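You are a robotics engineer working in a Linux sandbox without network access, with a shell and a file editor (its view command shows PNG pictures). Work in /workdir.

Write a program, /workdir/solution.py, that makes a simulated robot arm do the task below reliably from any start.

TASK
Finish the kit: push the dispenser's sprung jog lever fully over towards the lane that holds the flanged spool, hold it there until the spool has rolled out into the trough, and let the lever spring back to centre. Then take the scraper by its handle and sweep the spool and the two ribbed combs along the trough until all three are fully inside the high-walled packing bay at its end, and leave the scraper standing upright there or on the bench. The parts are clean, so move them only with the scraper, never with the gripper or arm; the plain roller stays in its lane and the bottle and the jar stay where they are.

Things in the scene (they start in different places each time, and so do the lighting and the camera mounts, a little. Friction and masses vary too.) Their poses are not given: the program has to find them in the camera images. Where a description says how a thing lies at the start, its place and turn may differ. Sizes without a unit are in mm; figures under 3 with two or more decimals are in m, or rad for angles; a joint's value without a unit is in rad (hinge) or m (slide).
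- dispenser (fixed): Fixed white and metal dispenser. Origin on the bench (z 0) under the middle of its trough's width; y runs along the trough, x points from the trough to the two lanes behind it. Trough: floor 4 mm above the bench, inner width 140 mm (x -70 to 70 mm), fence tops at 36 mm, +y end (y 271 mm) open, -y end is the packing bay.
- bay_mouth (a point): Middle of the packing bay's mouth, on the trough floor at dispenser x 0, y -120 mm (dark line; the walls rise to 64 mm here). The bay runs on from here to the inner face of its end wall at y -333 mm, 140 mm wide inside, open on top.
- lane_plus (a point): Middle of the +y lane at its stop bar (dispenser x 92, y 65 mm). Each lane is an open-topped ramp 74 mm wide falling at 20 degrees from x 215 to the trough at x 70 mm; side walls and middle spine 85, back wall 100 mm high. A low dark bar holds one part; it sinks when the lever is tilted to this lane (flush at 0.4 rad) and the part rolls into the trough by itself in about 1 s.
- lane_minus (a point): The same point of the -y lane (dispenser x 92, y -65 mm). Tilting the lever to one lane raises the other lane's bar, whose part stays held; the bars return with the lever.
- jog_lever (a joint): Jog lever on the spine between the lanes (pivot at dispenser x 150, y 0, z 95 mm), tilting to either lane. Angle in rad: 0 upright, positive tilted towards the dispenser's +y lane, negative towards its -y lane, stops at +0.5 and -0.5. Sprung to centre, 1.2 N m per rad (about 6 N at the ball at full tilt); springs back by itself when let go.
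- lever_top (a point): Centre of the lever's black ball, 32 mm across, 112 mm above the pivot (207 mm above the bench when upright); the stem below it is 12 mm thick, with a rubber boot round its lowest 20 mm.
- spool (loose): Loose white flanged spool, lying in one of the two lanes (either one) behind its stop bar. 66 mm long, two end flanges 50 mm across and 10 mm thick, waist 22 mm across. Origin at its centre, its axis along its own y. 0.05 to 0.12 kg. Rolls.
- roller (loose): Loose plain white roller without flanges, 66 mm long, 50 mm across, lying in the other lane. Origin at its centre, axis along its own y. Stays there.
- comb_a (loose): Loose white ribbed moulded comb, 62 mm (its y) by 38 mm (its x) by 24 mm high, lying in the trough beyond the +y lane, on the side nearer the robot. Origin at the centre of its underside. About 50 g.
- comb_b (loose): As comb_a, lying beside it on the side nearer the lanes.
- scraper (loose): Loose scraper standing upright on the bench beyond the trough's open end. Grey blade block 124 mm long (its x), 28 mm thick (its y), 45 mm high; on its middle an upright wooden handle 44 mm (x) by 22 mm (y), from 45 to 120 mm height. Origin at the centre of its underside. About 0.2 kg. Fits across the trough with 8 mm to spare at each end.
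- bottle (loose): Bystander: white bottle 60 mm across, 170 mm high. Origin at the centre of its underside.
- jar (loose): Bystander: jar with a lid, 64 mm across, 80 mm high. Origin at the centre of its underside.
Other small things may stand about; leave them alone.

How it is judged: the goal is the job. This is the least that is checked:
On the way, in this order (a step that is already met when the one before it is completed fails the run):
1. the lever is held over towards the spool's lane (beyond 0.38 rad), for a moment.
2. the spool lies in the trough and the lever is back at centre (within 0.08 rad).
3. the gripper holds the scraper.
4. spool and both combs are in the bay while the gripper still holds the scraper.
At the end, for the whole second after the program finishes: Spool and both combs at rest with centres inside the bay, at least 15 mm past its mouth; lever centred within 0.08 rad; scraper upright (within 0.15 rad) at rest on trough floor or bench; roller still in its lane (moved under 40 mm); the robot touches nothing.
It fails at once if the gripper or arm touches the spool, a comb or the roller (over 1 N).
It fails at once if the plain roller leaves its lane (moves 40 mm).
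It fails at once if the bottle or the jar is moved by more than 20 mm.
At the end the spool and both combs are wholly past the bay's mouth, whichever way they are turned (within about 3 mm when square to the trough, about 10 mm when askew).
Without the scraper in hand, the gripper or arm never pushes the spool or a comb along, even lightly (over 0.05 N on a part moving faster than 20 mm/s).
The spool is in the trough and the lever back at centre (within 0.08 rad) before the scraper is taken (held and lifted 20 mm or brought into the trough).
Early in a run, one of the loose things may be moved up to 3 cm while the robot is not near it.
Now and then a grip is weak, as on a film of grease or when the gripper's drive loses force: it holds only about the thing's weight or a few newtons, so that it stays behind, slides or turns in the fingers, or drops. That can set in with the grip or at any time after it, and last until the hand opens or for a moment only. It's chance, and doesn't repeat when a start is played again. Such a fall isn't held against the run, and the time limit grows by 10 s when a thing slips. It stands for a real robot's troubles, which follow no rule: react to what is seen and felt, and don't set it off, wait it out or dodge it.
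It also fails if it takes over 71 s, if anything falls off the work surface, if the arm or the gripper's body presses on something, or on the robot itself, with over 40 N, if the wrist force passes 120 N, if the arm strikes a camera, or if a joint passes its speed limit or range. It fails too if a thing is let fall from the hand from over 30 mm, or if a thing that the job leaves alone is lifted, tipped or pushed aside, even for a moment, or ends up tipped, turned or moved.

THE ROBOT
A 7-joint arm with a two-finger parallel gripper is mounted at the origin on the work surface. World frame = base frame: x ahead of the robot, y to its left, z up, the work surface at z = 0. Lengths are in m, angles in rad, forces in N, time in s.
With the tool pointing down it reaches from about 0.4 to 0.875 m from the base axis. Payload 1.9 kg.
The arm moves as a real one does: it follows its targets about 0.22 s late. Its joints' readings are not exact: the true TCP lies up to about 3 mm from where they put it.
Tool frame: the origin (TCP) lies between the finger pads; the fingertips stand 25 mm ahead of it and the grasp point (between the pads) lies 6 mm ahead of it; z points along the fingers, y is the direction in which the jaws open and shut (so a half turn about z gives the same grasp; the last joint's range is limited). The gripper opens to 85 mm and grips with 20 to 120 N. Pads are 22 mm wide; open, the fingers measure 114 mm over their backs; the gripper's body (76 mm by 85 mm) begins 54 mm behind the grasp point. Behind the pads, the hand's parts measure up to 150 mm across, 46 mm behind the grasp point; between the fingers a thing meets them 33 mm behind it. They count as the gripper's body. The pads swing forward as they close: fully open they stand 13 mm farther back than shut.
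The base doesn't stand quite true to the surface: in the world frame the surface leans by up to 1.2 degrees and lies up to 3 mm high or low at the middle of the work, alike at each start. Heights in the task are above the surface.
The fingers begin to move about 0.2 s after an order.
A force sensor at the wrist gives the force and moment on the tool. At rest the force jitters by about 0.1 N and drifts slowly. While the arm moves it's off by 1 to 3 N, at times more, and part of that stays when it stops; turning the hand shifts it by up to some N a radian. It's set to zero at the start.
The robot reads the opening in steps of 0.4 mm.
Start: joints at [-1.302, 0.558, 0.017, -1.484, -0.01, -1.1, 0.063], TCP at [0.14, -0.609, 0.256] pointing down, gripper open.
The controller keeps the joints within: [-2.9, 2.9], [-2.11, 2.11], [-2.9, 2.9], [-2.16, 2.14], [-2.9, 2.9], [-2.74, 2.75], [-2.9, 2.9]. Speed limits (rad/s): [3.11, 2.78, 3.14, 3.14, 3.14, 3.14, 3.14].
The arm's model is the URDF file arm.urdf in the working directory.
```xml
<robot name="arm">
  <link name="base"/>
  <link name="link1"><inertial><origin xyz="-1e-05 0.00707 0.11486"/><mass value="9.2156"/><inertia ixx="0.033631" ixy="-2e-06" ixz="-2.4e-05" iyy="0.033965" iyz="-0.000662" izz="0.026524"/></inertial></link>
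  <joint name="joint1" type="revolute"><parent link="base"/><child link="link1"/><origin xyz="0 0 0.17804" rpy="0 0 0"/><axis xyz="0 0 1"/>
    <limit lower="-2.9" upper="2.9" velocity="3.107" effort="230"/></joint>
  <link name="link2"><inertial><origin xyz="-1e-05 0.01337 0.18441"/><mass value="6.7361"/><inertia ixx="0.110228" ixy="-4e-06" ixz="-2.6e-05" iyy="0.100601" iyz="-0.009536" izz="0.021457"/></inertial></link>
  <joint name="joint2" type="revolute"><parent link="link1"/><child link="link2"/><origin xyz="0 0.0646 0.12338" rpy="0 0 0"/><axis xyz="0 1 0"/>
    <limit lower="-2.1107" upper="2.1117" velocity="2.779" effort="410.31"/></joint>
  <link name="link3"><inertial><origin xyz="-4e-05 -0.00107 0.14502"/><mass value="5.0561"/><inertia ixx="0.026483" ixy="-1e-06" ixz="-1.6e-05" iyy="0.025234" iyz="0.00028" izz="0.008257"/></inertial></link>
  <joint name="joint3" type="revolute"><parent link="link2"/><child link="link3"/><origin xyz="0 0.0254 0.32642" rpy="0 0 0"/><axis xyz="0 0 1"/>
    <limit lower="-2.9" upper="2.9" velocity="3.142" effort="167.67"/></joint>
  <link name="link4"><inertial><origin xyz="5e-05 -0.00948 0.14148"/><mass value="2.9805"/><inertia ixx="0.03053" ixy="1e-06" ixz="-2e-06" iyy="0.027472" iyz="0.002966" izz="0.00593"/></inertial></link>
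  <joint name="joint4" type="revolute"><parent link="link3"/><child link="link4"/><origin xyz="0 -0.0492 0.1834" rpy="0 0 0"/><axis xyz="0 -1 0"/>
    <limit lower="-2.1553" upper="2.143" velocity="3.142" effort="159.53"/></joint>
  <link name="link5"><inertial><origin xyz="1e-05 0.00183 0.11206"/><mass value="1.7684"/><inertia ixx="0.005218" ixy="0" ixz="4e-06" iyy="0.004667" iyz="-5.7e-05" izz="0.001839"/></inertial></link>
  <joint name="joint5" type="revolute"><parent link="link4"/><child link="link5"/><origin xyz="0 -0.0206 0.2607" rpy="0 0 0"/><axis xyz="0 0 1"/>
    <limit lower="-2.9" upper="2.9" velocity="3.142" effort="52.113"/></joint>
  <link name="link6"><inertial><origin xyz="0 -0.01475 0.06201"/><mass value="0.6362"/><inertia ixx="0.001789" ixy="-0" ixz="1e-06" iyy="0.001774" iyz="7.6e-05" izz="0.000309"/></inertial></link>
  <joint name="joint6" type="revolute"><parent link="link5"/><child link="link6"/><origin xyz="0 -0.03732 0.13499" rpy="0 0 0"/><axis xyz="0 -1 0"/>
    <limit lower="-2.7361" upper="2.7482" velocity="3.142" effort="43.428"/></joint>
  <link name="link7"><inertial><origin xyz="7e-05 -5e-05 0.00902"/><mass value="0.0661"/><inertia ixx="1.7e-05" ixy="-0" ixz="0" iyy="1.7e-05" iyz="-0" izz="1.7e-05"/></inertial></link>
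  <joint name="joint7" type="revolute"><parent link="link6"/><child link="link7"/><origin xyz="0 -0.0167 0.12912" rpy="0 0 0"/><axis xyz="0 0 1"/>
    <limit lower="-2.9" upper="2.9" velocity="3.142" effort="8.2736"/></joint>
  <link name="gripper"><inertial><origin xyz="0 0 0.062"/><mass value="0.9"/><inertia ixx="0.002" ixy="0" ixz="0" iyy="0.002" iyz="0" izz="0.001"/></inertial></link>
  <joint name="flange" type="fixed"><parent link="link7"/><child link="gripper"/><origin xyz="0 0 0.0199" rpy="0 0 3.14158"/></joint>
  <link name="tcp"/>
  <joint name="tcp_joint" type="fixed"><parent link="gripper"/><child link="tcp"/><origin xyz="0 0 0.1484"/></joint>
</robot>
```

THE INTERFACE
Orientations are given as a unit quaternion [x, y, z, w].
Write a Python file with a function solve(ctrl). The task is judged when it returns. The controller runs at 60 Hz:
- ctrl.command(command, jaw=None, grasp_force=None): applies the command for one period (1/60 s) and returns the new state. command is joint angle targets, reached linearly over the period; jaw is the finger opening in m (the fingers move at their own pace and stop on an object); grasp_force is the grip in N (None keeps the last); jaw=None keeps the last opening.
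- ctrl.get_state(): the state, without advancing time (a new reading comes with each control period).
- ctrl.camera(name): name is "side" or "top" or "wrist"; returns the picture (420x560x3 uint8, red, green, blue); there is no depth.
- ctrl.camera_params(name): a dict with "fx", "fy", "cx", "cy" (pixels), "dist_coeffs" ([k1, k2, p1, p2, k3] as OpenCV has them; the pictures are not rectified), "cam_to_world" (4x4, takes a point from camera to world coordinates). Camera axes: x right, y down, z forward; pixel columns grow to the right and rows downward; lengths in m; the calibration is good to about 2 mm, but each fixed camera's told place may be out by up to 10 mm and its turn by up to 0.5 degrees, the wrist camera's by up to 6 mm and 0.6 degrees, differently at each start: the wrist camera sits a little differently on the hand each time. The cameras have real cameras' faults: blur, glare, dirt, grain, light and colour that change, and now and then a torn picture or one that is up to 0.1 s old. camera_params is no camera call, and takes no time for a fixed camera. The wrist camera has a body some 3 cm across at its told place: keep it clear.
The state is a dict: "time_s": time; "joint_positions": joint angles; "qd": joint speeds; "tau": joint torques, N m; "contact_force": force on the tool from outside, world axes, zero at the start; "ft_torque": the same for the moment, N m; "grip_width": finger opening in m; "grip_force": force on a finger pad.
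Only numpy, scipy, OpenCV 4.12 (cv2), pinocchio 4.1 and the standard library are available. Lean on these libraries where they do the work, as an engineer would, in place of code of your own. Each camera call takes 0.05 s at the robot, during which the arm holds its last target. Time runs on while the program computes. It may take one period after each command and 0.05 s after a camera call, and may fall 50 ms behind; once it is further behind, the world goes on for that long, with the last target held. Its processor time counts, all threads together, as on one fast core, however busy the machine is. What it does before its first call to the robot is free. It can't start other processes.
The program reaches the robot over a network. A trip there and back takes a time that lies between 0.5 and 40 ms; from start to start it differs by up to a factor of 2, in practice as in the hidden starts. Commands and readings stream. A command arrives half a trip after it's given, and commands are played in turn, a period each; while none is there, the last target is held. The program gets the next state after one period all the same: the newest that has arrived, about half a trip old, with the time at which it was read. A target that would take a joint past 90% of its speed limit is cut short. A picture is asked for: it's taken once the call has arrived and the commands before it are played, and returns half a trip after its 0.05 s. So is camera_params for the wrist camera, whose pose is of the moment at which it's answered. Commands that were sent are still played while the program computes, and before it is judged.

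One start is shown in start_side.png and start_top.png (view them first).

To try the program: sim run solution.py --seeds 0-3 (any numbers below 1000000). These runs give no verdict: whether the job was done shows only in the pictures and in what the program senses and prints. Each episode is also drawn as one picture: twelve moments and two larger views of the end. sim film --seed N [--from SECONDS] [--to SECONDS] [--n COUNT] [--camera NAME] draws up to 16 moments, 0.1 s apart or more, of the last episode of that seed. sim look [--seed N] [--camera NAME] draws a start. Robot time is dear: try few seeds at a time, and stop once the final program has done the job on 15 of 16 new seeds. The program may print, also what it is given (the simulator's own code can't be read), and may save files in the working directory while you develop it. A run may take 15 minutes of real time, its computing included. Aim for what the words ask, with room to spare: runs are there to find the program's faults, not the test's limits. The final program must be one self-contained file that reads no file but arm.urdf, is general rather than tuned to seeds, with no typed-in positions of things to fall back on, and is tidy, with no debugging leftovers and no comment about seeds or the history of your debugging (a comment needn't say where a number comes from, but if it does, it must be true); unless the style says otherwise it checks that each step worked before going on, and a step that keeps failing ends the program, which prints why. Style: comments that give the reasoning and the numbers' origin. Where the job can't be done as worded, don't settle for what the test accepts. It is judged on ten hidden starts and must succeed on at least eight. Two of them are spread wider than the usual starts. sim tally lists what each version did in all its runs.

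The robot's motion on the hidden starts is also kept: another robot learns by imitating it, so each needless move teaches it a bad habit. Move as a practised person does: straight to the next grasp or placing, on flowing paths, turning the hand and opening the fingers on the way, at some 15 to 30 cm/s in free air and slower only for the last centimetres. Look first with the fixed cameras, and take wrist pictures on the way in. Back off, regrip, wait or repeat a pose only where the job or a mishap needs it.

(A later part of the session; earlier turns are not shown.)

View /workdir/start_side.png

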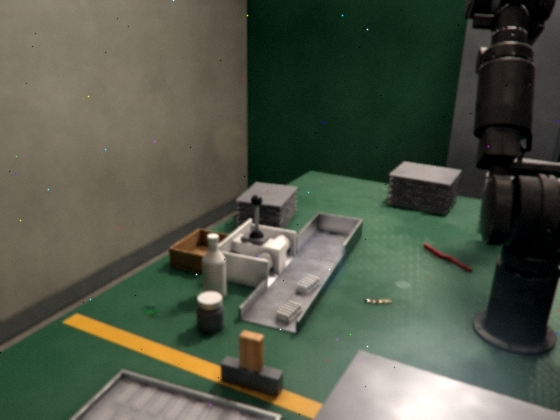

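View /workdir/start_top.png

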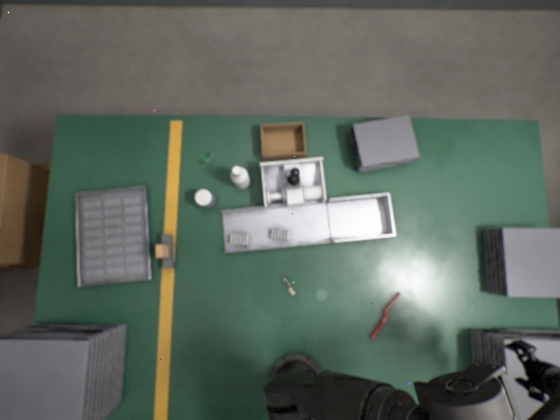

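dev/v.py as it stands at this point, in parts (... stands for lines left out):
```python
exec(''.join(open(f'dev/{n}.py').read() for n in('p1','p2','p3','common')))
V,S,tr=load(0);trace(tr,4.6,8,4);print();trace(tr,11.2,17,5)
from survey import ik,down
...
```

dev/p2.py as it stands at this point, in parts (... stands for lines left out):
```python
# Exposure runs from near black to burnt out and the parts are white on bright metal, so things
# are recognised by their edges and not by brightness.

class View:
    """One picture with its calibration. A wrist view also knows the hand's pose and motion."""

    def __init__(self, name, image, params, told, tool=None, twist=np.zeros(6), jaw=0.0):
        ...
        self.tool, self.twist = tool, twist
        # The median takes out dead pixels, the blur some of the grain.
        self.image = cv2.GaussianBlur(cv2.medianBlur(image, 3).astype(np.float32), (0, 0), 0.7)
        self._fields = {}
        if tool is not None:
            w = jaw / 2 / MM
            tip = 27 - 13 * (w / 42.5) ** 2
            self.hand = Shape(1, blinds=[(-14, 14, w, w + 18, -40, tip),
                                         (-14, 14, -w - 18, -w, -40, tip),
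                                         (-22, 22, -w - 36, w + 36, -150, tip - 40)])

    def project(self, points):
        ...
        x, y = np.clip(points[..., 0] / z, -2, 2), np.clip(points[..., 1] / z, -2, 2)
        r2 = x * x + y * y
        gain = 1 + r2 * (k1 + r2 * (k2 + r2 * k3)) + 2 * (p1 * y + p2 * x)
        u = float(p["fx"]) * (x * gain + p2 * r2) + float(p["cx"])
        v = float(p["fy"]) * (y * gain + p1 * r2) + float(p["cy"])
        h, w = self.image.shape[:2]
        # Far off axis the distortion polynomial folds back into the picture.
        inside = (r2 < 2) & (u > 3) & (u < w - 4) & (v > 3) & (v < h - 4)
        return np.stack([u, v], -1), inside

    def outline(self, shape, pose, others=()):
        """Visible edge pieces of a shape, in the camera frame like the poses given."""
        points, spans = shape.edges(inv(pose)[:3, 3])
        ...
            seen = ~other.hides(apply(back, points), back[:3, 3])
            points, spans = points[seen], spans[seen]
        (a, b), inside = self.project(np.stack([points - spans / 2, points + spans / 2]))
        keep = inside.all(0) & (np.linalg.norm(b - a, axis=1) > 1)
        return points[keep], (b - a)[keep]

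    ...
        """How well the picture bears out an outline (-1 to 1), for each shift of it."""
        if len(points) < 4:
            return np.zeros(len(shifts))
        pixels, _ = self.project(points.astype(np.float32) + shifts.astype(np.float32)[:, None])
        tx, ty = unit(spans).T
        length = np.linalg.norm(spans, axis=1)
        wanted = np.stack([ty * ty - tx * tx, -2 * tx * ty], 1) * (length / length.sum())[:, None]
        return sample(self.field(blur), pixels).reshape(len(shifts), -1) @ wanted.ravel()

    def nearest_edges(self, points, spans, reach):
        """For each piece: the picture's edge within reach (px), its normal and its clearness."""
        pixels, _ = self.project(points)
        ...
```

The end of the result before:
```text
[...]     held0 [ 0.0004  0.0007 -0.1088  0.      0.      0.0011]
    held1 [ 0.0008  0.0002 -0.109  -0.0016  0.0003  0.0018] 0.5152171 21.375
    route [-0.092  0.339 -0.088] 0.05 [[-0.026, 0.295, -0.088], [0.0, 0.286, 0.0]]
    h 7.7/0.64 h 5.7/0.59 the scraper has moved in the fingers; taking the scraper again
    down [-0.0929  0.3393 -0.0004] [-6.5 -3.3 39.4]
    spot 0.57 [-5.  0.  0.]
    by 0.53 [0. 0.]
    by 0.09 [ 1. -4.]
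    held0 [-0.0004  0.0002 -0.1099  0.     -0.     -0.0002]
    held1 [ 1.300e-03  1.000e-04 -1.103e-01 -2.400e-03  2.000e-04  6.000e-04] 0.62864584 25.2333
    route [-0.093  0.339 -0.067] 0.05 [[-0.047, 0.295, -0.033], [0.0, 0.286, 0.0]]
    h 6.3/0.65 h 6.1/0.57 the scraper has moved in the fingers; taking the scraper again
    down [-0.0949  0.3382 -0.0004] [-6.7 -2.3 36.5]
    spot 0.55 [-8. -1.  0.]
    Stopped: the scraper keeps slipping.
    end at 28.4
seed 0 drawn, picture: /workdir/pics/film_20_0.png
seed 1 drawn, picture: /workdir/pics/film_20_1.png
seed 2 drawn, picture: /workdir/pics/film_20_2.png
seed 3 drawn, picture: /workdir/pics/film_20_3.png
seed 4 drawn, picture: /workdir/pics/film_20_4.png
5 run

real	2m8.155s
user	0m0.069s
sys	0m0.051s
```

```bash
cd /workdir; cat > dev/v.py <<'E'
exec(''.join(open(f'dev/{n}.py').read() for n in('p1','p2','p3','common')))
t=[]
for s,idx in((1,[0,1,3,5,6,8,15,17]),(4,[0,5,8,15])):
    V,S,tr=load(s)
    for i in idx:
        v=V[i];im=v.raw.copy();draw(im,v,[(DISPENSER,v.pose),(LEVER,v.pose@lever_pose(0))],1,k=.15);t.append(label(im,'%d %.1f'%(s,v.t)))
mont(t,3)
t=[]
for s,a in((0,11.2),(2,11.5),(3,10),(4,13.6)):
    V,S,tr=load(s)
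    for v in [v for v in V if v.t>a and v.name=='wrist'][:6]:
        im=zoom(v.raw,2);draw(im,v,[(SCRAPER,S.tool_in(v)@np.diag([1,-1,-1,1])@frame(-.001,0,-.111))],2,k=.15);t.append(label(im[240:760,460:800],'%d %.1f'%(s,v.t)))
mont(t,6,'b')
E
python dev/v.py
```

View /workdir/pics/a.png

View /workdir/pics/b.png

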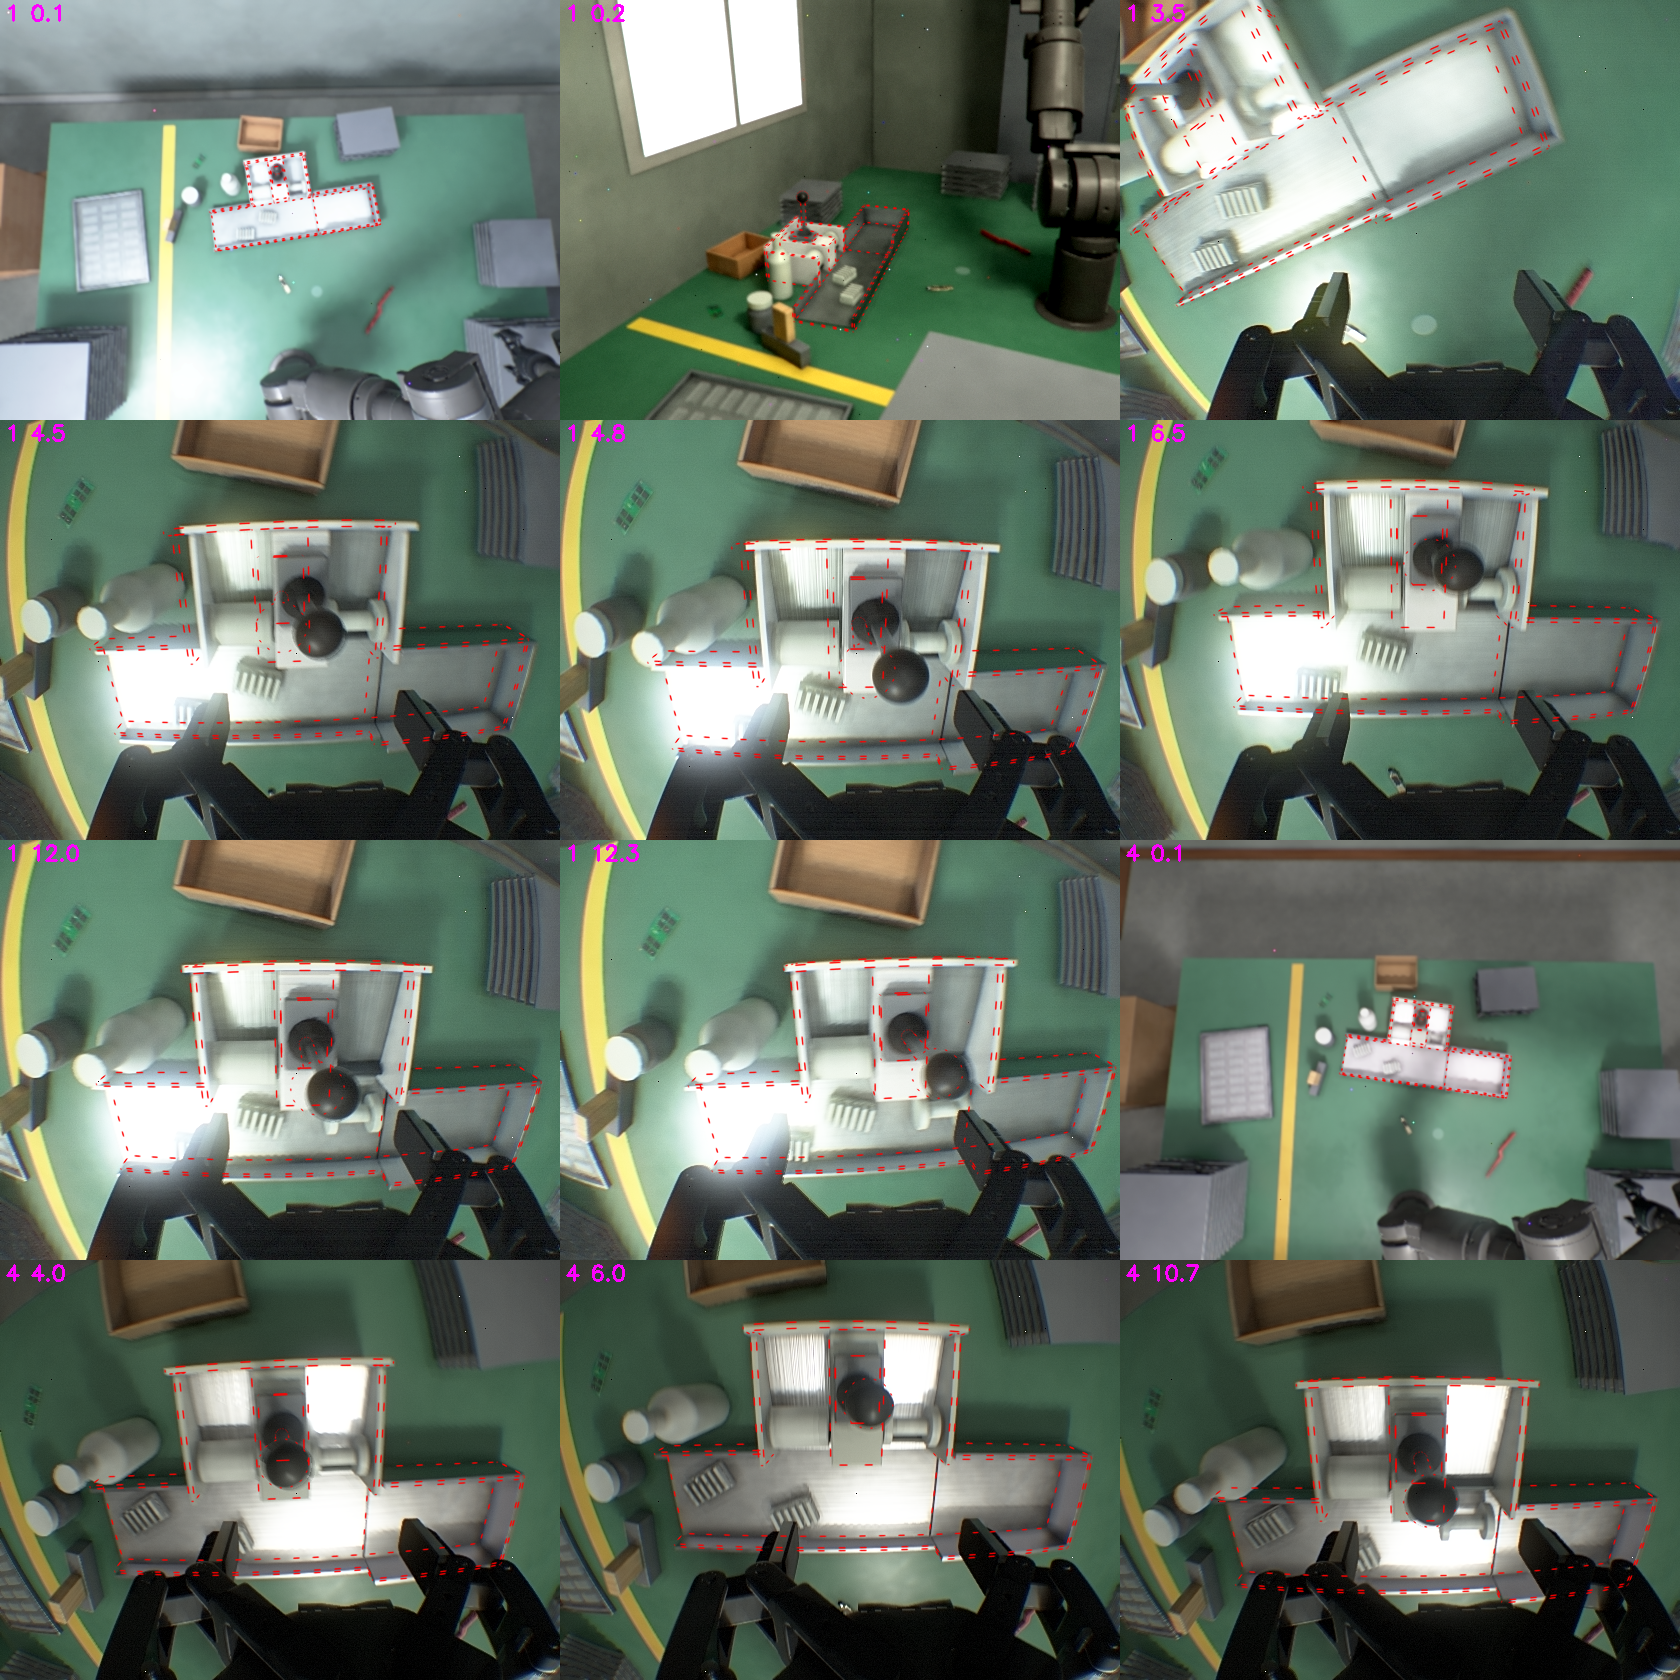

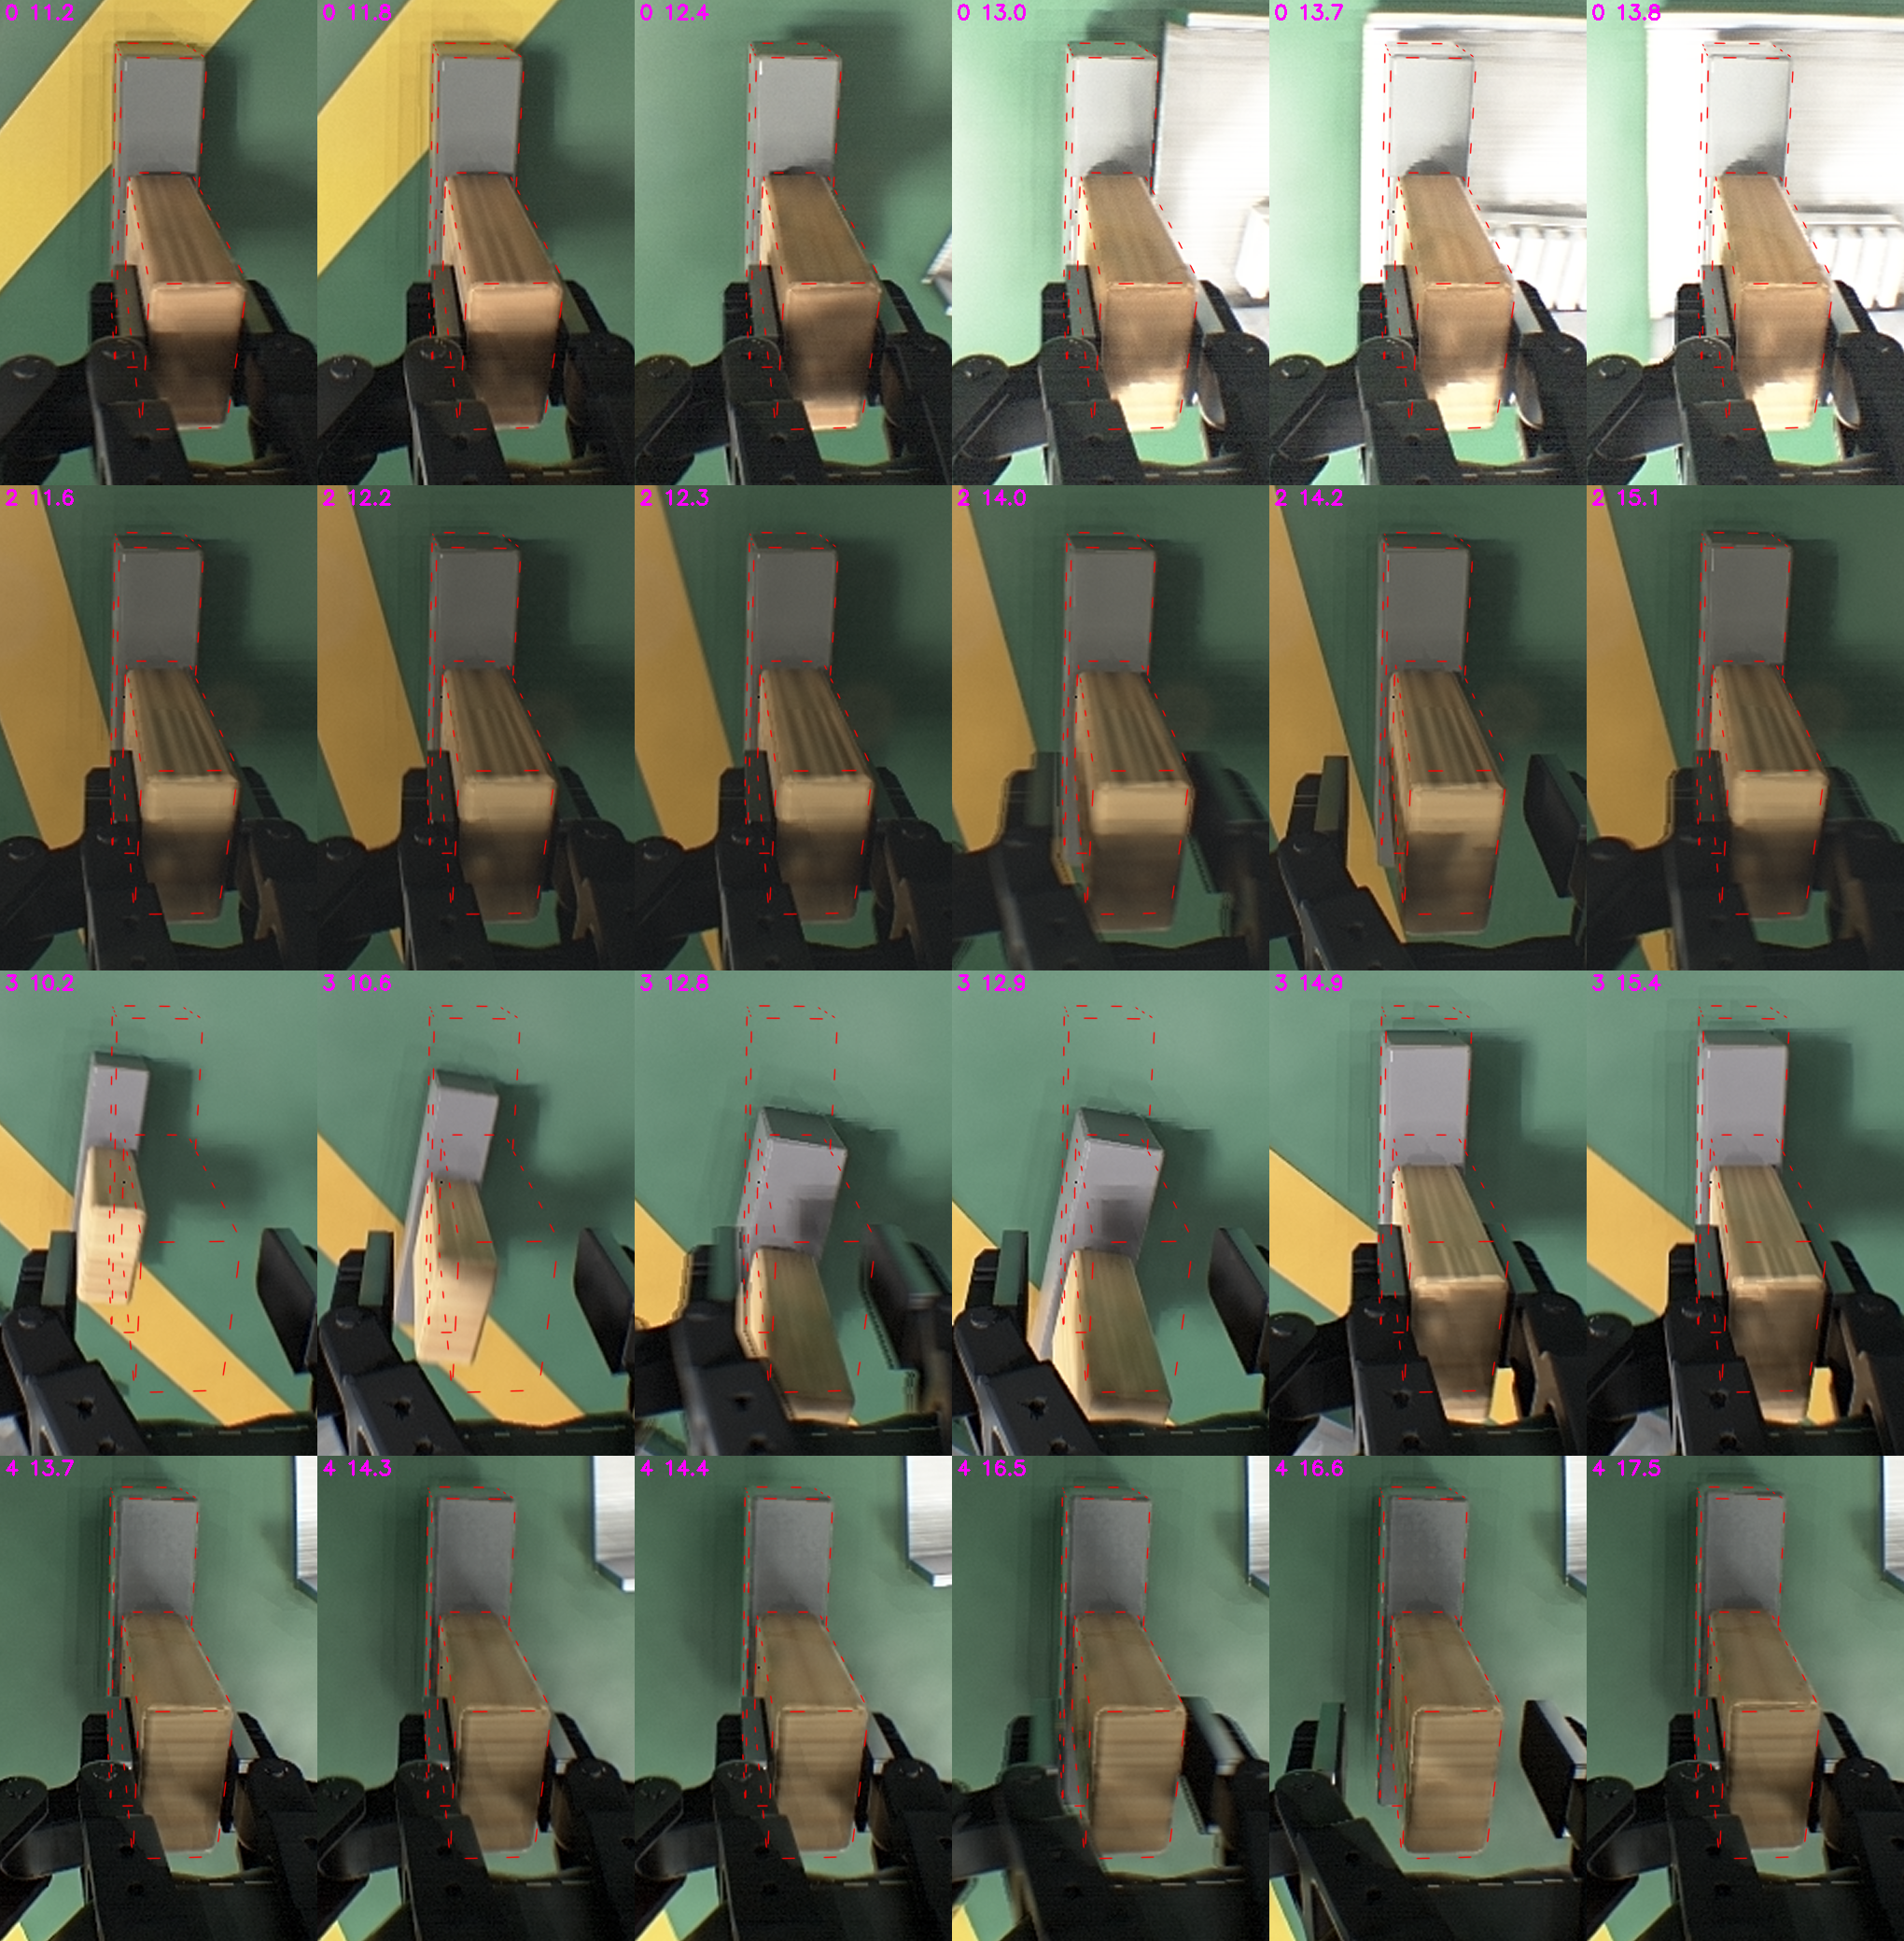

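```bash
cd /workdir; python - <<'E'
exec(open('dev/ed.py').read())
sub('p2','''        u = float(p["fx"]) * (x * gain + p2 * r2) + float(p["cx"])''','''        gain[r2 > 2] = 1  # Far off axis the polynomial would fold back into the picture.
        u = float(p["fx"]) * (x * gain + p2 * r2) + float(p["cx"])''',
'''        # Far off axis the distortion polynomial folds back into the picture.
        inside = (r2 < 2) & (u > 3)''','''        inside = (u > 3)''',
'def outline(self, shape, pose, others=()):','def outline(self, shape, pose, others=(), crop=True):',
'keep = inside.all(0) & (np.linalg.norm(b - a, axis=1) > 1)','keep = (inside.all(0) | (not crop)) & (np.linalg.norm(b - a, axis=1) > 1)',
'(-22, 22, -w - 36, w + 36, -150, tip - 40)])','(-20, 20, -w - 36, w + 36, -150, tip - 44)])')
s=open('dev/p2.py').read()
a=s.index('    def nearest_edges')
s=s[:a]+'''    def rate(self, shape, poses, others=(), blur=1):
        """Agreement for each of some poses, all near enough to the first to show the same edges."""
        points, spans = self.outline(shape, poses[0], others)
        moves = np.array(poses) @ inv(poses[0]) - np.eye(4)
        shifts = points @ moves[:, :3, :3].transpose(0, 2, 1) + moves[:, None, :3, 3]
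        return self.agreement(points, spans, shifts, blur)

'''+s[a:]
s=s.replace('''        pixels, _ = self.project(points.astype(np.float32) + shifts.astype(np.float32)[:, None])''','''        shifts = np.float32(shifts).reshape(len(shifts), -1, 3)
        pixels, _ = self.project(np.float32(points) + shifts)''')
open('dev/p2.py','w').write(s)
s=open('dev/p3.py').read()
s=s.replace("view.pose @ frame(*centre, yaw))","view.pose @ frame(*centre, yaw), crop=False)")
a=s.index('class Scene');b=s.index('    def vote_on_lane')
s=s[:a]+'''class Scene:
    """The dispenser's pose and the three cameras' errors, held in one Kalman filter.

    Loose things are located in the dispenser's frame, whose z = 0 is the bench, so that the
    bench's lean and most of the cameras' errors drop out.
    """

    CAMERA = {"top": slice(6, 12), "side": slice(12, 18), "wrist": slice(18, 24)}

    def __init__(self, top, side, wrist):
        # Standard deviations are about half of the limits that the task gives.
        bench = [0.03, 0.03, 0.003, 0.01, 0.01, 0.1]
        fixed, on_hand = [0.006] * 3 + [0.005] * 3, [0.003] * 3 + [0.005] * 3
        self.mean, self.cov = np.zeros(24), np.diag(bench + 2 * fixed + on_hand) ** 2
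        self._find_dispenser(top, side)
        self._calibrate_wrist(wrist)

    @property
    def bench(self):
        """The dispenser's frame in the world."""
        return self.origin @ nudge(self.mean[:6])

    def tool_in(self, view, x=None):
        """Pose of the tool in the wrist camera's frame."""
        x = self.mean if x is None else x
        return inv(view.told @ nudge(x[self.CAMERA["wrist"]])) @ view.tool

    def _find_dispenser(self, top, side):
        # It stands ahead of the robot and within its reach, with the lanes on the far side.
        top.pose = inv(top.told)
        x, y, yaw = best_places([top], DISPENSER, np.arange(0.34, 0.8, 0.012), around(0, 0.36, 0.015),
                                around(0, 0.72, 0.06), count=2)[0][1]
        self.origin = frame(x, y, 0, yaw)
        if min(self.register(view, lever=0) for view in (top, side)) < LEAST_SHARE:
            raise Failure("the dispenser is not seen by both fixed cameras")
        self.fixed = {view.name: view.pose for view in (top, side)}
        # What counts from here on is its place by the arm's inexact readings.
        self.cov[:6, :6] += np.diag([0.004, 0.004, 0.002, 0.003, 0.003, 0.01]) ** 2

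    def _calibrate_wrist(self, view):
        shifts = grid(around(0, 0.008, MM), around(0, 0.008, MM), around(0, 0.006, 0.002))
        scores = view.agreement(*view.outline(OPEN_FINGERS, self.tool_in(view)), shifts, 1)
        start = self.mean.copy()
        start[self.CAMERA["wrist"]][:3] -= shifts[scores.argmax()]
        mean, cov, share = fit(view, lambda x: [(OPEN_FINGERS, self.tool_in(view, x))],
                               self.mean, self.cov, (4, 3), start)
        if share < 0.5:
            raise Failure("the wrist camera does not show the fingers")
        self.mean, self.cov = mean, cov

    def register(self, view, lever=None, held=None):
        """Set view.pose, the dispenser in the camera's frame, and learn from a view that fits.

        The lever takes part if its angle is given; held is the scraper's pose in the tool frame
        while it is in the hand and blocks the view. Returns the share of edges that fitted.
        """
        def layout(x):
            camera = view.told @ nudge(x[self.CAMERA[view.name]] + x[24:30] - x[30] * view.twist)
            pose = inv(camera) @ self.origin @ nudge(x[:6])
            return [(DISPENSER, pose)] + ([] if lever is None else [(LEVER, pose @ lever_pose(lever))])

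        # Seven more unknowns belong to this picture alone: the arm's error there, and its age.
        mean = np.r_[self.mean, np.zeros(7)]
        cov = block_diag(self.cov, np.diag([0.001] * 3 + [0.002] * 3 + [AGE_SPREAD]) ** 2)
        start = mean.copy()
        pose = layout(mean)[0][1]
        # The walls' many parallel edges would trap a fit, so a coarse search comes first.
        if view.name == "wrist":
            view.screens = [(view.hand, self.tool_in(view))]
            if held is not None:
                view.screens.append((SCRAPER, self.tool_in(view) @ held))
            # The arm's error of up to 3 mm changes from place to place. Letting the dispenser
            # wander a little keeps its estimate true to where the hand is now.
            cov[:6, :6] += np.diag([0.0007] * 3 + [0.001] * 3) ** 2
            spread = np.sqrt([cov[0, 0] + cov[24, 24], cov[1, 1] + cov[25, 25], cov[30, 30]])
            guesses = grid(around(0, 3, 0.6), around(0, 3, 0.6), np.arange(-1.5, 3.1, 0.75))
            points, spans = view.outline(DISPENSER, pose, view.screens)
            drift = view.twist[:3] + np.cross(view.twist[3:], points)
            dx, dy, age = np.float32(guesses * spread).T[..., None, None]
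            shifts = dx * pose[:3, 0] + dy * pose[:3, 1] + age * drift
            scores = view.agreement(points, spans, shifts, 2) - 0.002 * (guesses ** 2).sum(1)
            start[[0, 1, 30]] += guesses[scores.argmax()] * spread
        else:
            shifts = grid(around(0, 0.04, 0.0025), around(0, 0.04, 0.0025), [0])
            scores = view.agreement(*view.outline(DISPENSER, pose), shifts, 1)
            start[self.CAMERA[view.name]][:3] -= shifts[scores.argmax()]
        reaches = (6, 4, 3) if view.screens else (3, 3, 2)
        x, new_cov, share = fit(view, layout, mean, cov, reaches, start, view.screens)
        view.dbg=(share,(x - mean) @ np.linalg.solve(cov, x - mean),x[30])#DBG
        if (x - mean) @ np.linalg.solve(cov, x - mean) > 5 ** 2:  # Implausible: perhaps torn.
            share = 0.0
        if share >= LEAST_SHARE:
            self.mean, self.cov, pose = x[:24], new_cov[:24, :24], layout(x)[0][1]
        view.pose = pose
        return share


def fit_standing_scraper(view, place):
    """Refine the standing scraper's (x, y, yaw) in a wrist view; also gives the fitted share."""
    def layout(x):
        return [(SCRAPER, nudge(x[4] * view.twist) @ view.pose @ frame(z=x[3]) @ standing(x[:3]))]

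    cov = np.diag([0.005, 0.005, 0.08, 0.002, AGE_SPREAD / 2]) ** 2
    x, _, share = fit(view, layout, np.r_[place, 0, 0], cov, (5, 3, 3), others=view.screens)
    return x[:3], share


def lane_vote(view):
    """Evidence that the spool is in the +y lane (positive) or in the -y lane (negative)."""
    eye = inv(view.pose)[:3, 3]
    contrast, outline = [], []
    for side in (1, -1):
        # Where the roller shows a smooth white back, the spool shows its waist between the dark
        # stop bar and its own shadow on the ramp: far more contrast.
        centre = lane_pose(side)[:3, 3]
        facing = np.arctan2(*(eye - centre)[[0, 2]])
        angle, y = grid(facing + np.linspace(-0.9, 0.9, 19), np.linspace(-0.018, 0.018, 9)).T
        points = centre + np.stack([0.025 * np.sin(angle), y, 0.025 * np.cos(angle)], 1)
        pixels, seen = view.project(apply(view.pose, points))
        seen = (seen & ~LANE_SCREENS.hides(points, eye)).reshape(19, 9).all(0)
        if seen.sum() >= 4:
            profile = sample(view.image, pixels.reshape(19, 9, 2))[:, seen].mean((1, 2)) + 5
            contrast.append(np.log(profile.max() / profile.min()))
        # The two outlines are compared as well; a part has 4 mm of play to each side.
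        poses = [view.pose @ lane_pose(side) @ frame(x * MM, y * MM)
                 for x in (0, -2, 2) for y in (0, -2, 2, -4, 4)]
        screens = [*view.screens, (LANE_SCREENS, view.pose)]
        outline.append(view.rate(SPOOL, poses, screens).max() - view.rate(ROLLER, poses, screens).max())
    view.dbg2=(outline[0] - outline[1],contrast[0] - contrast[1] if len(contrast) == 2 else 0)#DBG
    return outline[0] - outline[1] + (contrast[0] - contrast[1] if len(contrast) == 2 else 0)


'''+s[s.index('# What may stand between'):]
open('dev/p3.py','w').write(s)
sub('p2','''        self._fields = {}
''','''        self.pose = None  # The dispenser in the camera's frame, once known.
        self.screens = []  # (shape, pose) of what blocks the view.
        self._fields = {}
''','''
class View:''','''
LEAST_SHARE = 0.22  # Of the dispenser's edges, for a fit to count; many are white on white.
AGE_SPREAD = 0.035  # s: a picture is mostly fresh, but may be 0.1 s old.


class View:''')
E
cat > dev/t2.py <<'E'
exec(''.join(open(f'dev/{n}.py').read() for n in('p1','p2','p3','common')))
import time
for s in range(5):
    V,_,tr=load(s);S=Scene(*V[:3]);print('seed',s,offset(S.bench)*1e3,np.round(V[0].dbg,2).tolist(),np.round(V[1].dbg,2).tolist(),lane_vote(V[0]),V[0].dbg2,lane_vote(V[1]))
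    th=[v.t for v in V[3:] if v.name=='top'][0];acc=0
    for v in [v for v in V[3:] if v.name=='wrist'][:16]:
        t0=time.process_time();S.register(v,0 if v.t<th else None);t1=time.process_time()
        print('  %.1f sh %.2f chi %.1f age %.3f v %.2f'%(v.t,*v.dbg,np.linalg.norm(v.twist[:3])),offset(S.bench)*1e3,S.mean[18:]*1e3,'%.3f'%(t1-t0),end=' ')
        if v.t<th:
            lane_vote(v);print('%.2f %.2f'%v.dbg2,end='');g=grid(around(0,10,1),around(0,10,2))
            acc=acc+sum(v.rate(sh,[v.pose@lane_pose(sd)]+[v.pose@lane_pose(sd)@frame(x*MM,0,z*MM) for x,z in g],[(LANE_SCREENS,v.pose)])[1:] for sh,sd in((SPOOL,-1),(ROLLER,1)))
        print()
    print(g[acc.argmax()])
E
export OMP_NUM_THREADS=1; python dev/t2.py
```

```text
seed 0 [ 429.1  -15.5   -0.5    1.2    0.2 -157. ] [0.48, 0.06, 0.0] [0.57, 1.41, -0.0] -0.7392711585030017 (np.float64(-0.11625241689533572), np.float32(-0.62301874)) -0.08045266204667578
  2.9 sh 0.37 chi 1.6 age 0.005 v 0.30 [ 432.2  -16.7    2.7    3.4    3.1 -155.2] [-2.4 -2.3  0.1  1.   0.8  1.8] 0.052 -0.11 0.00
  3.3 sh 0.31 chi 1.5 age 0.003 v 0.31 [ 432.2  -19.4    3.1    2.4    4.1 -158.5] [-2.2 -2.3  0.   1.4 -0.2  2.3] 0.050 0.07 0.00
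  3.7 sh 0.37 chi 2.4 age 0.013 v 0.16 [ 432.9  -17.6    3.9    5.1    4.4 -153.1] [-2.1 -2.3  0.   1.4 -0.4  2.9] 0.039 -0.29 -0.63
  4.1 sh 0.43 chi 2.3 age 0.013 v 0.08 [ 432.4  -17.2    3.6    6.9    5.9 -150.6] [-2.2 -2.4  0.1  0.8  0.4  2.8] 0.044 -0.31 -0.44
  7.9 sh 0.35 chi 1.2 age 0.001 v 0.17 [ 432.7  -17.2    3.     7.4    6.6 -149.2] [-2.2 -2.4  0.2  0.6  0.5  3.2] 0.036 
  9.0 sh 0.44 chi 3.4 age 0.028 v 0.32 [ 431.4  -16.9    4.2    8.2    8.2 -147.6] [-2.4 -2.5  0.2 -0.2  1.1  1.7] 0.036 
  9.5 sh 0.68 chi 5.6 age 0.017 v 0.32 [ 429.9  -16.7    4.4    7.5    9.9 -145.4] [-2.8 -2.5  0.4 -1.4  3.1 -0.2] 0.029 
  9.9 sh 0.62 chi 2.4 age 0.002 v 0.13 [ 429.   -16.6    4.2    6.6   10.4 -144.2] [-3.  -2.5  0.5 -1.9  4.1 -1.1] 0.024 
  10.3 sh 0.62 chi 0.4 age 0.008 v 0.12 [ 428.7  -16.6    4.1    6.6   10.5 -144.1] [-3.  -2.5  0.5 -2.2  4.3 -1.3] 0.027 
  11.2 sh 0.54 chi 0.2 age 0.001 v 0.00 [ 428.5  -16.5    4.     6.4   11.  -143.9] [-3.  -2.5  0.5 -2.4  4.4 -1.3] 0.029 
  11.8 sh 0.54 chi 2.8 age 0.052 v 0.10 [ 428.1  -16.9    4.3    6.6   11.2 -143.7] [-3.1 -2.5  0.5 -2.5  4.5 -1.4] 0.027 
  12.4 sh 0.68 chi 4.4 age 0.072 v 0.28 [ 428.2  -16.7    4.6    6.5   11.8 -144.3] [-3.1 -2.5  0.5 -2.5  4.5 -1.5] 0.031 
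  13.0 sh 0.63 chi 1.2 age -0.007 v 0.07 [ 428.5  -16.3    3.9    7.8   12.5 -143.4] [-3.1 -2.5  0.5 -2.   4.5 -1.5] 0.025 
  13.7 sh 0.58 chi 0.6 age -0.012 v 0.12 [ 428.8  -16.1    3.8    8.4   11.3 -143.3] [-3.1 -2.5  0.5 -2.   4.7 -1.6] 0.022 
  13.8 sh 0.59 chi 0.8 age -0.018 v 0.12 [ 429.1  -15.8    3.9    9.5   10.3 -143.3] [-3.1 -2.5  0.5 -2.   4.9 -1.6] 0.023 
  14.8 sh 0.65 chi 0.3 age 0.001 v 0.01 [ 429.2  -15.6    3.5    9.9   10.  -143.3] [-3.1 -2.5  0.5 -1.9  4.9 -1.7] 0.022 
[-2 -2]
seed 1 [556.2  35.4   0.2   2.9  -0.6 134.4] [0.51, 0.02, 0.0] [0.51, 0.3, 0.0] -0.6131315697806371 (np.float64(-0.1749947835581792), np.float32(-0.4381368)) 0.021666595829453517
  3.5 sh 0.46 chi 6.1 age -0.007 v 0.31 [567.2  25.    3.6   4.7   3.3 140.4] [ 3.3 -1.  -0.2  2.5  0.9 -2.7] 0.041 -0.33 -0.10
  4.0 sh 0.40 chi 1.0 age -0.002 v 0.31 [567.5  24.5   4.3   7.    3.3 138.1] [ 3.3 -1.  -0.2  2.4  1.  -2.6] 0.039 -0.43 0.00
  4.5 sh 0.52 chi 1.2 age 0.020 v 0.15 [567.4  23.9   4.    8.8   3.3 136.9] [ 3.3 -1.1 -0.1  1.7  1.2 -2.3] 0.040 -0.40 -0.36
  4.8 sh 0.48 chi 1.7 age 0.022 v 0.08 [567.8  25.1   3.3   9.4   5.1 139.7] [ 3.3 -1.2 -0.   1.   1.6 -2. ] 0.038 -0.38 0.00
  6.2 sh 0.44 chi 0.8 age -0.009 v 0.13 [567.8  25.1   2.6   9.7   5.8 139.6] [ 3.3 -1.2  0.   0.7  1.8 -2. ] 0.033 -0.31 -0.24
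  6.5 sh 0.49 chi 0.4 age -0.006 v 0.14 [567.8  25.1   2.7  10.3   6.7 139.6] [ 3.3 -1.2  0.   0.6  2.  -2. ] 0.038 -0.22 0.00
  6.7 sh 0.57 chi 0.1 age -0.001 v 0.06 [567.8  25.1   2.7  10.5   7.2 139.6] [ 3.3 -1.2  0.   0.6  2.  -2. ] 0.044 -0.29 -0.39
  7.0 sh 0.53 chi 0.3 age 0.006 v 0.10 [567.8  25.2   2.9  10.8   7.9 139.4] [ 3.2 -1.2  0.   0.6  2.1 -2. ] 0.042 -0.37 -0.40
  7.3 sh 0.46 chi 0.5 age 0.012 v 0.15 [567.9  25.3   2.8  11.1   8.9 139.5] [ 3.2 -1.2  0.   0.6  2.1 -2. ] 0.042 -0.28 0.00
  12.0 sh 0.45 chi 0.6 age 0.002 v 0.15 [568.   25.7   2.4  11.4   9.2 139.8] [ 3.2 -1.3  0.1  0.4  2.2 -2.1] 0.027 
  12.2 sh 0.44 chi 0.1 age 0.003 v 0.18 [568.   25.7   2.6  11.6   9.3 140.1] [ 3.2 -1.3  0.1  0.5  2.2 -2.2] 0.028 
  12.3 sh 0.46 chi 0.3 age 0.012 v 0.15 [568.1  25.8   2.7  11.4   9.7 139.7] [ 3.2 -1.3  0.   0.5  2.1 -2.2] 0.028 
[-1  0]
seed 2 [ 524.  -158.2    0.     3.4   -0.5 -131.5] [0.56, 0.12, 0.0] [0.59, 0.71, -0.0] -0.7978869852470594 (np.float64(-0.36477624148599674), np.float32(-0.43311074)) -0.10448665008995617
  2.9 sh 0.48 chi 3.0 age -0.003 v 0.32 [ 519.2 -165.7    1.1    8.2   -0.5 -121.3] [-0.5 -3.1 -2.   0.2 -4.7 -5.3] 0.034 -0.41 -0.45
  3.3 sh 0.44 chi 0.9 age 0.006 v 0.29 [ 519.3 -166.8    1.8    8.4    0.3 -123.5] [-0.4 -3.1 -2.1  0.7 -5.1 -5. ] 0.029 -0.36 0.00
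  3.7 sh 0.54 chi 1.5 age 0.015 v 0.14 [ 518.3 -166.8    1.1    7.5    3.1 -123. ] [-0.6 -3.  -2.   0.7 -4.  -5.5] 0.028 -0.49 -0.53
  4.0 sh 0.56 chi 2.5 age 0.014 v 0.07 [ 517.9 -165.9    0.5    8.3    4.5 -120.7] [-0.7 -3.1 -1.9 -0.3 -3.2 -5.8] 0.028 -0.52 -0.53
  7.7 sh 0.55 chi 1.4 age 0.002 v 0.18 [ 517.8 -165.3   -0.3    8.4    5.1 -120.1] [-0.7 -3.2 -1.8 -0.7 -2.9 -5.8] 0.022 
  9.2 sh 0.61 chi 0.6 age 0.021 v 0.28 [ 517.7 -165.3   -0.3    8.2    4.6 -120.5] [-0.8 -3.2 -1.8 -0.7 -2.7 -6. ] 0.022 
  9.9 sh 0.41 chi 4.6 age 0.032 v 0.28 [ 516.7 -165.7    0.1    8.6    5.7 -117.8] [-1.  -3.2 -1.8 -1.5 -1.9 -8.3] 0.018 
  10.3 sh 0.47 chi 0.8 age 0.028 v 0.11 [ 516.6 -165.6   -0.1    8.     5.3 -117.5] [-1.1 -3.1 -1.8 -1.1 -1.5 -8.5] 0.018 
  10.7 sh 0.00 chi 0.0 age 0.000 v 0.11 [ 516.6 -165.6   -0.1    8.     5.3 -117.5] [-1.1 -3.1 -1.8 -1.1 -1.5 -8.5] 0.003 
  11.6 sh 0.00 chi 0.0 age 0.000 v 0.00 [ 516.6 -165.6   -0.1    8.     5.3 -117.5] [-1.1 -3.1 -1.8 -1.1 -1.5 -8.5] 0.003 
  12.2 sh 0.00 chi 0.0 age 0.000 v 0.09 [ 516.6 -165.6   -0.1    8.     5.3 -117.5] [-1.1 -3.1 -1.8 -1.1 -1.5 -8.5] 0.003 
  12.3 sh 0.00 chi 0.0 age 0.000 v 0.15 [ 516.6 -165.6   -0.1    8.     5.3 -117.5] [-1.1 -3.1 -1.8 -1.1 -1.5 -8.5] 0.003 
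  14.0 sh 0.00 chi 0.0 age 0.000 v 0.02 [ 516.6 -165.6   -0.1    8.     5.3 -117.5] [-1.1 -3.1 -1.8 -1.1 -1.5 -8.5] 0.003 
  14.2 sh 0.00 chi 0.0 age 0.000 v 0.00 [ 516.6 -165.6   -0.1    8.     5.3 -117.5] [-1.1 -3.1 -1.8 -1.1 -1.5 -8.5] 0.003 
  15.1 sh 0.00 chi 0.0 age 0.000 v 0.00 [ 516.6 -165.6   -0.1    8.     5.3 -117.5] [-1.1 -3.1 -1.8 -1.1 -1.5 -8.5] 0.003 
  15.6 sh 0.00 chi 0.0 age 0.000 v 0.08 [ 516.6 -165.6   -0.1    8.     5.3 -117.5] [-1.1 -3.1 -1.8 -1.1 -1.5 -8.5] 0.003 
[-1  0]
seed 3 [ 495.  -191.4    0.9   -0.8   -1.    20.5] [0.53, 0.21, 0.0] [0.54, 0.39, 0.0] -0.7698618176033033 (np.float64(-0.437926173453523), np.float32(-0.33193564)) -0.1191054487936079
  2.9 sh 0.41 chi 0.7 age 0.005 v 0.32 [ 497.7 -188.9   -0.     2.8   -3.    20.1] [-0.4  0.8  2.  -0.3 -1.6 -2. ] 0.033 -0.47 -0.58
  3.3 sh 0.32 chi 2.2 age 0.016 v 0.31 [ 498.2 -188.1    1.6    5.9   -3.6   22.5] [-0.5  0.9  2.  -0.  -1.3 -1.9] 0.031 -0.47 0.00
  3.7 sh 0.41 chi 1.5 age 0.017 v 0.15 [ 497.6 -187.5    1.     6.6   -1.8   24.5] [-0.7  0.8  2.1 -0.7 -0.2 -2.4] 0.025 -0.57 -0.79
  4.0 sh 0.48 chi 1.9 age 0.013 v 0.07 [ 497.7 -186.5    0.4    7.3    0.4   26.7] [-0.7  0.7  2.2 -1.4  0.5 -2.6] 0.026 -0.60 -0.68
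  7.8 sh 0.56 chi 1.5 age 0.005 v 0.17 [ 498.  -186.    -0.1    7.9    1.8   27.2] [-0.8  0.7  2.2 -1.7  0.7 -2.5] 0.020 
  9.2 sh 0.58 chi 0.6 age 0.016 v 0.25 [ 498.5 -185.5   -0.2    8.     1.6   26.3] [-0.6  0.7  2.2 -1.4  0.2 -1.5] 0.018 
  9.8 sh 0.52 chi 0.5 age 0.019 v 0.26 [ 498.7 -185.4   -0.4    7.6    0.8   26.1] [-0.6  0.7  2.1 -0.8  0.4 -1.3] 0.015 
  10.2 sh 0.48 chi 0.3 age 0.012 v 0.10 [ 498.7 -185.2   -0.6    7.4    0.5   26.2] [-0.7  0.8  2.1 -0.4  0.6 -1.5] 0.015 
  10.6 sh 0.61 chi 0.0 age 0.004 v 0.12 [ 498.7 -185.1   -0.6    7.3    0.5   26.2] [-0.7  0.8  2.1 -0.4  0.6 -1.5] 0.015 
  12.8 sh 0.00 chi 0.0 age 0.000 v 0.00 [ 498.7 -185.1   -0.6    7.3    0.5   26.2] [-0.7  0.8  2.1 -0.4  0.6 -1.5] 0.003 
  12.9 sh 0.00 chi 0.0 age 0.000 v 0.00 [ 498.7 -185.1   -0.6    7.3    0.5   26.2] [-0.7  0.8  2.1 -0.4  0.6 -1.5] 0.002 
  14.9 sh 0.00 chi 0.0 age 0.000 v 0.00 [ 498.7 -185.1   -0.6    7.3    0.5   26.2] [-0.7  0.8  2.1 -0.4  0.6 -1.5] 0.003 
  15.4 sh 0.00 chi 0.0 age 0.000 v 0.10 [ 498.7 -185.1   -0.6    7.3    0.5   26.2] [-0.7  0.8  2.1 -0.4  0.6 -1.5] 0.003 
  15.5 sh 0.00 chi 0.0 age 0.000 v 0.10 [ 498.7 -185.1   -0.6    7.3    0.5   26.2] [-0.7  0.8  2.1 -0.4  0.6 -1.5] 0.003 
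  17.2 sh 0.00 chi 0.0 age 0.000 v 0.02 [ 498.7 -185.1   -0.6    7.3    0.5   26.2] [-0.7  0.8  2.1 -0.4  0.6 -1.5] 0.003 
  17.3 sh 0.00 chi 0.0 age 0.000 v 0.01 [ 498.7 -185.1   -0.6    7.3    0.5   26.2] [-0.7  0.8  2.1 -0.4  0.6 -1.5] 0.002 
[0 2]
seed 4 [ 545.4    2.3   -0.4    2.3   -0.1 -134.2] [0.53, 0.03, -0.0] [0.54, 1.4, -0.0] -0.10415077213384044 (np.float64(0.09917004402540791), np.float32(-0.20332082)) -0.24818956238955536
  3.1 sh 0.48 chi 5.9 age 0.015 v 0.31 [ 552.5   -7.4    3.4    6.1   -1.4 -120.8] [-0.5  3.1 -3.7 -2.   1.4  1.7] 0.041 -0.29 -0.54
  3.6 sh 0.37 chi 0.9 age 0.013 v 0.31 [ 553.3   -6.2    4.2    6.4   -0.  -120.6] [-0.4  3.1 -3.7 -1.7  1.1  1.8] 0.038 -0.37 0.00
  4.0 sh 0.49 chi 3.5 age 0.048 v 0.15 [ 554.8   -3.7    3.8    7.3    1.1 -117.8] [-0.4  3.  -3.6 -2.4  1.3  2.1] 0.037 -0.32 -0.22
  4.3 sh 0.47 chi 2.5 age 0.021 v 0.07 [ 554.    -3.8    3.1    7.2    3.9 -118.2] [-0.6  3.  -3.6 -2.7  2.4  1.7] 0.039 -0.29 -0.09
  5.7 sh 0.51 chi 1.8 age -0.006 v 0.13 [ 554.    -3.7    2.     7.3    5.3 -118.2] [-0.7  3.  -3.5 -2.9  2.9  1.7] 0.033 -0.29 -0.17
  6.0 sh 0.55 chi 0.8 age 0.000 v 0.15 [ 554.    -3.4    2.     7.8    6.8 -118.6] [-0.7  3.  -3.5 -2.9  3.2  1.7] 0.041 -0.17 -0.25
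  6.2 sh 0.52 chi 0.5 age 0.010 v 0.06 [ 553.6   -3.2    2.2    8.     7.6 -118.8] [-0.7  3.  -3.5 -2.8  3.3  1.6] 0.043 -0.21 -0.51
  6.5 sh 0.52 chi 0.8 age 0.012 v 0.10 [ 553.6   -3.     2.6    8.2    8.9 -118.7] [-0.7  3.  -3.5 -2.8  3.3  1.6] 0.048 -0.18 -0.50
  6.8 sh 0.49 chi 0.7 age 0.019 v 0.15 [ 553.8   -3.1    2.4    8.7    9.6 -119.1] [-0.7  3.  -3.5 -2.9  3.4  1.7] 0.042 -0.20 -0.24
  10.7 sh 0.56 chi 0.5 age -0.001 v 0.16 [ 554.3   -2.9    2.1    9.    10.4 -119. ] [-0.7  3.  -3.5 -2.9  3.4  1.6] 0.029 
  11.6 sh 0.50 chi 0.7 age 0.021 v 0.28 [ 554.4   -3.     1.8    8.3   10.5 -118.6] [-0.8  3.  -3.5 -2.7  3.7  1.7] 0.031 
  12.0 sh 0.63 chi 1.6 age 0.016 v 0.27 [ 554.5   -2.3    2.6    9.4   11.3 -120.1] [-0.6  2.9 -3.5 -3.3  2.5  2.1] 0.028 
  12.4 sh 0.55 chi 1.2 age 0.022 v 0.11 [ 554.    -1.5    2.5    9.5   11.4 -119.4] [-0.6  2.9 -3.5 -3.2  2.6  1.9] 0.025 
  12.7 sh 0.73 chi 1.7 age 0.002 v 0.12 [ 553.3   -0.4    2.4    9.4   11.6 -119.3] [-0.6  2.9 -3.5 -3.2  2.6  1.7] 0.029 
  13.7 sh 0.71 chi 0.2 age 0.000 v 0.00 [ 552.9   -0.2    2.4    9.3   11.9 -119.4] [-0.6  2.9 -3.5 -3.4  2.7  1.6] 0.028 
  14.3 sh 0.71 chi 0.1 age 0.009 v 0.12 [ 552.8   -0.1    2.5    9.2   11.8 -119.5] [-0.6  2.9 -3.5 -3.5  2.7  1.5] 0.025 
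[-1  0]
```

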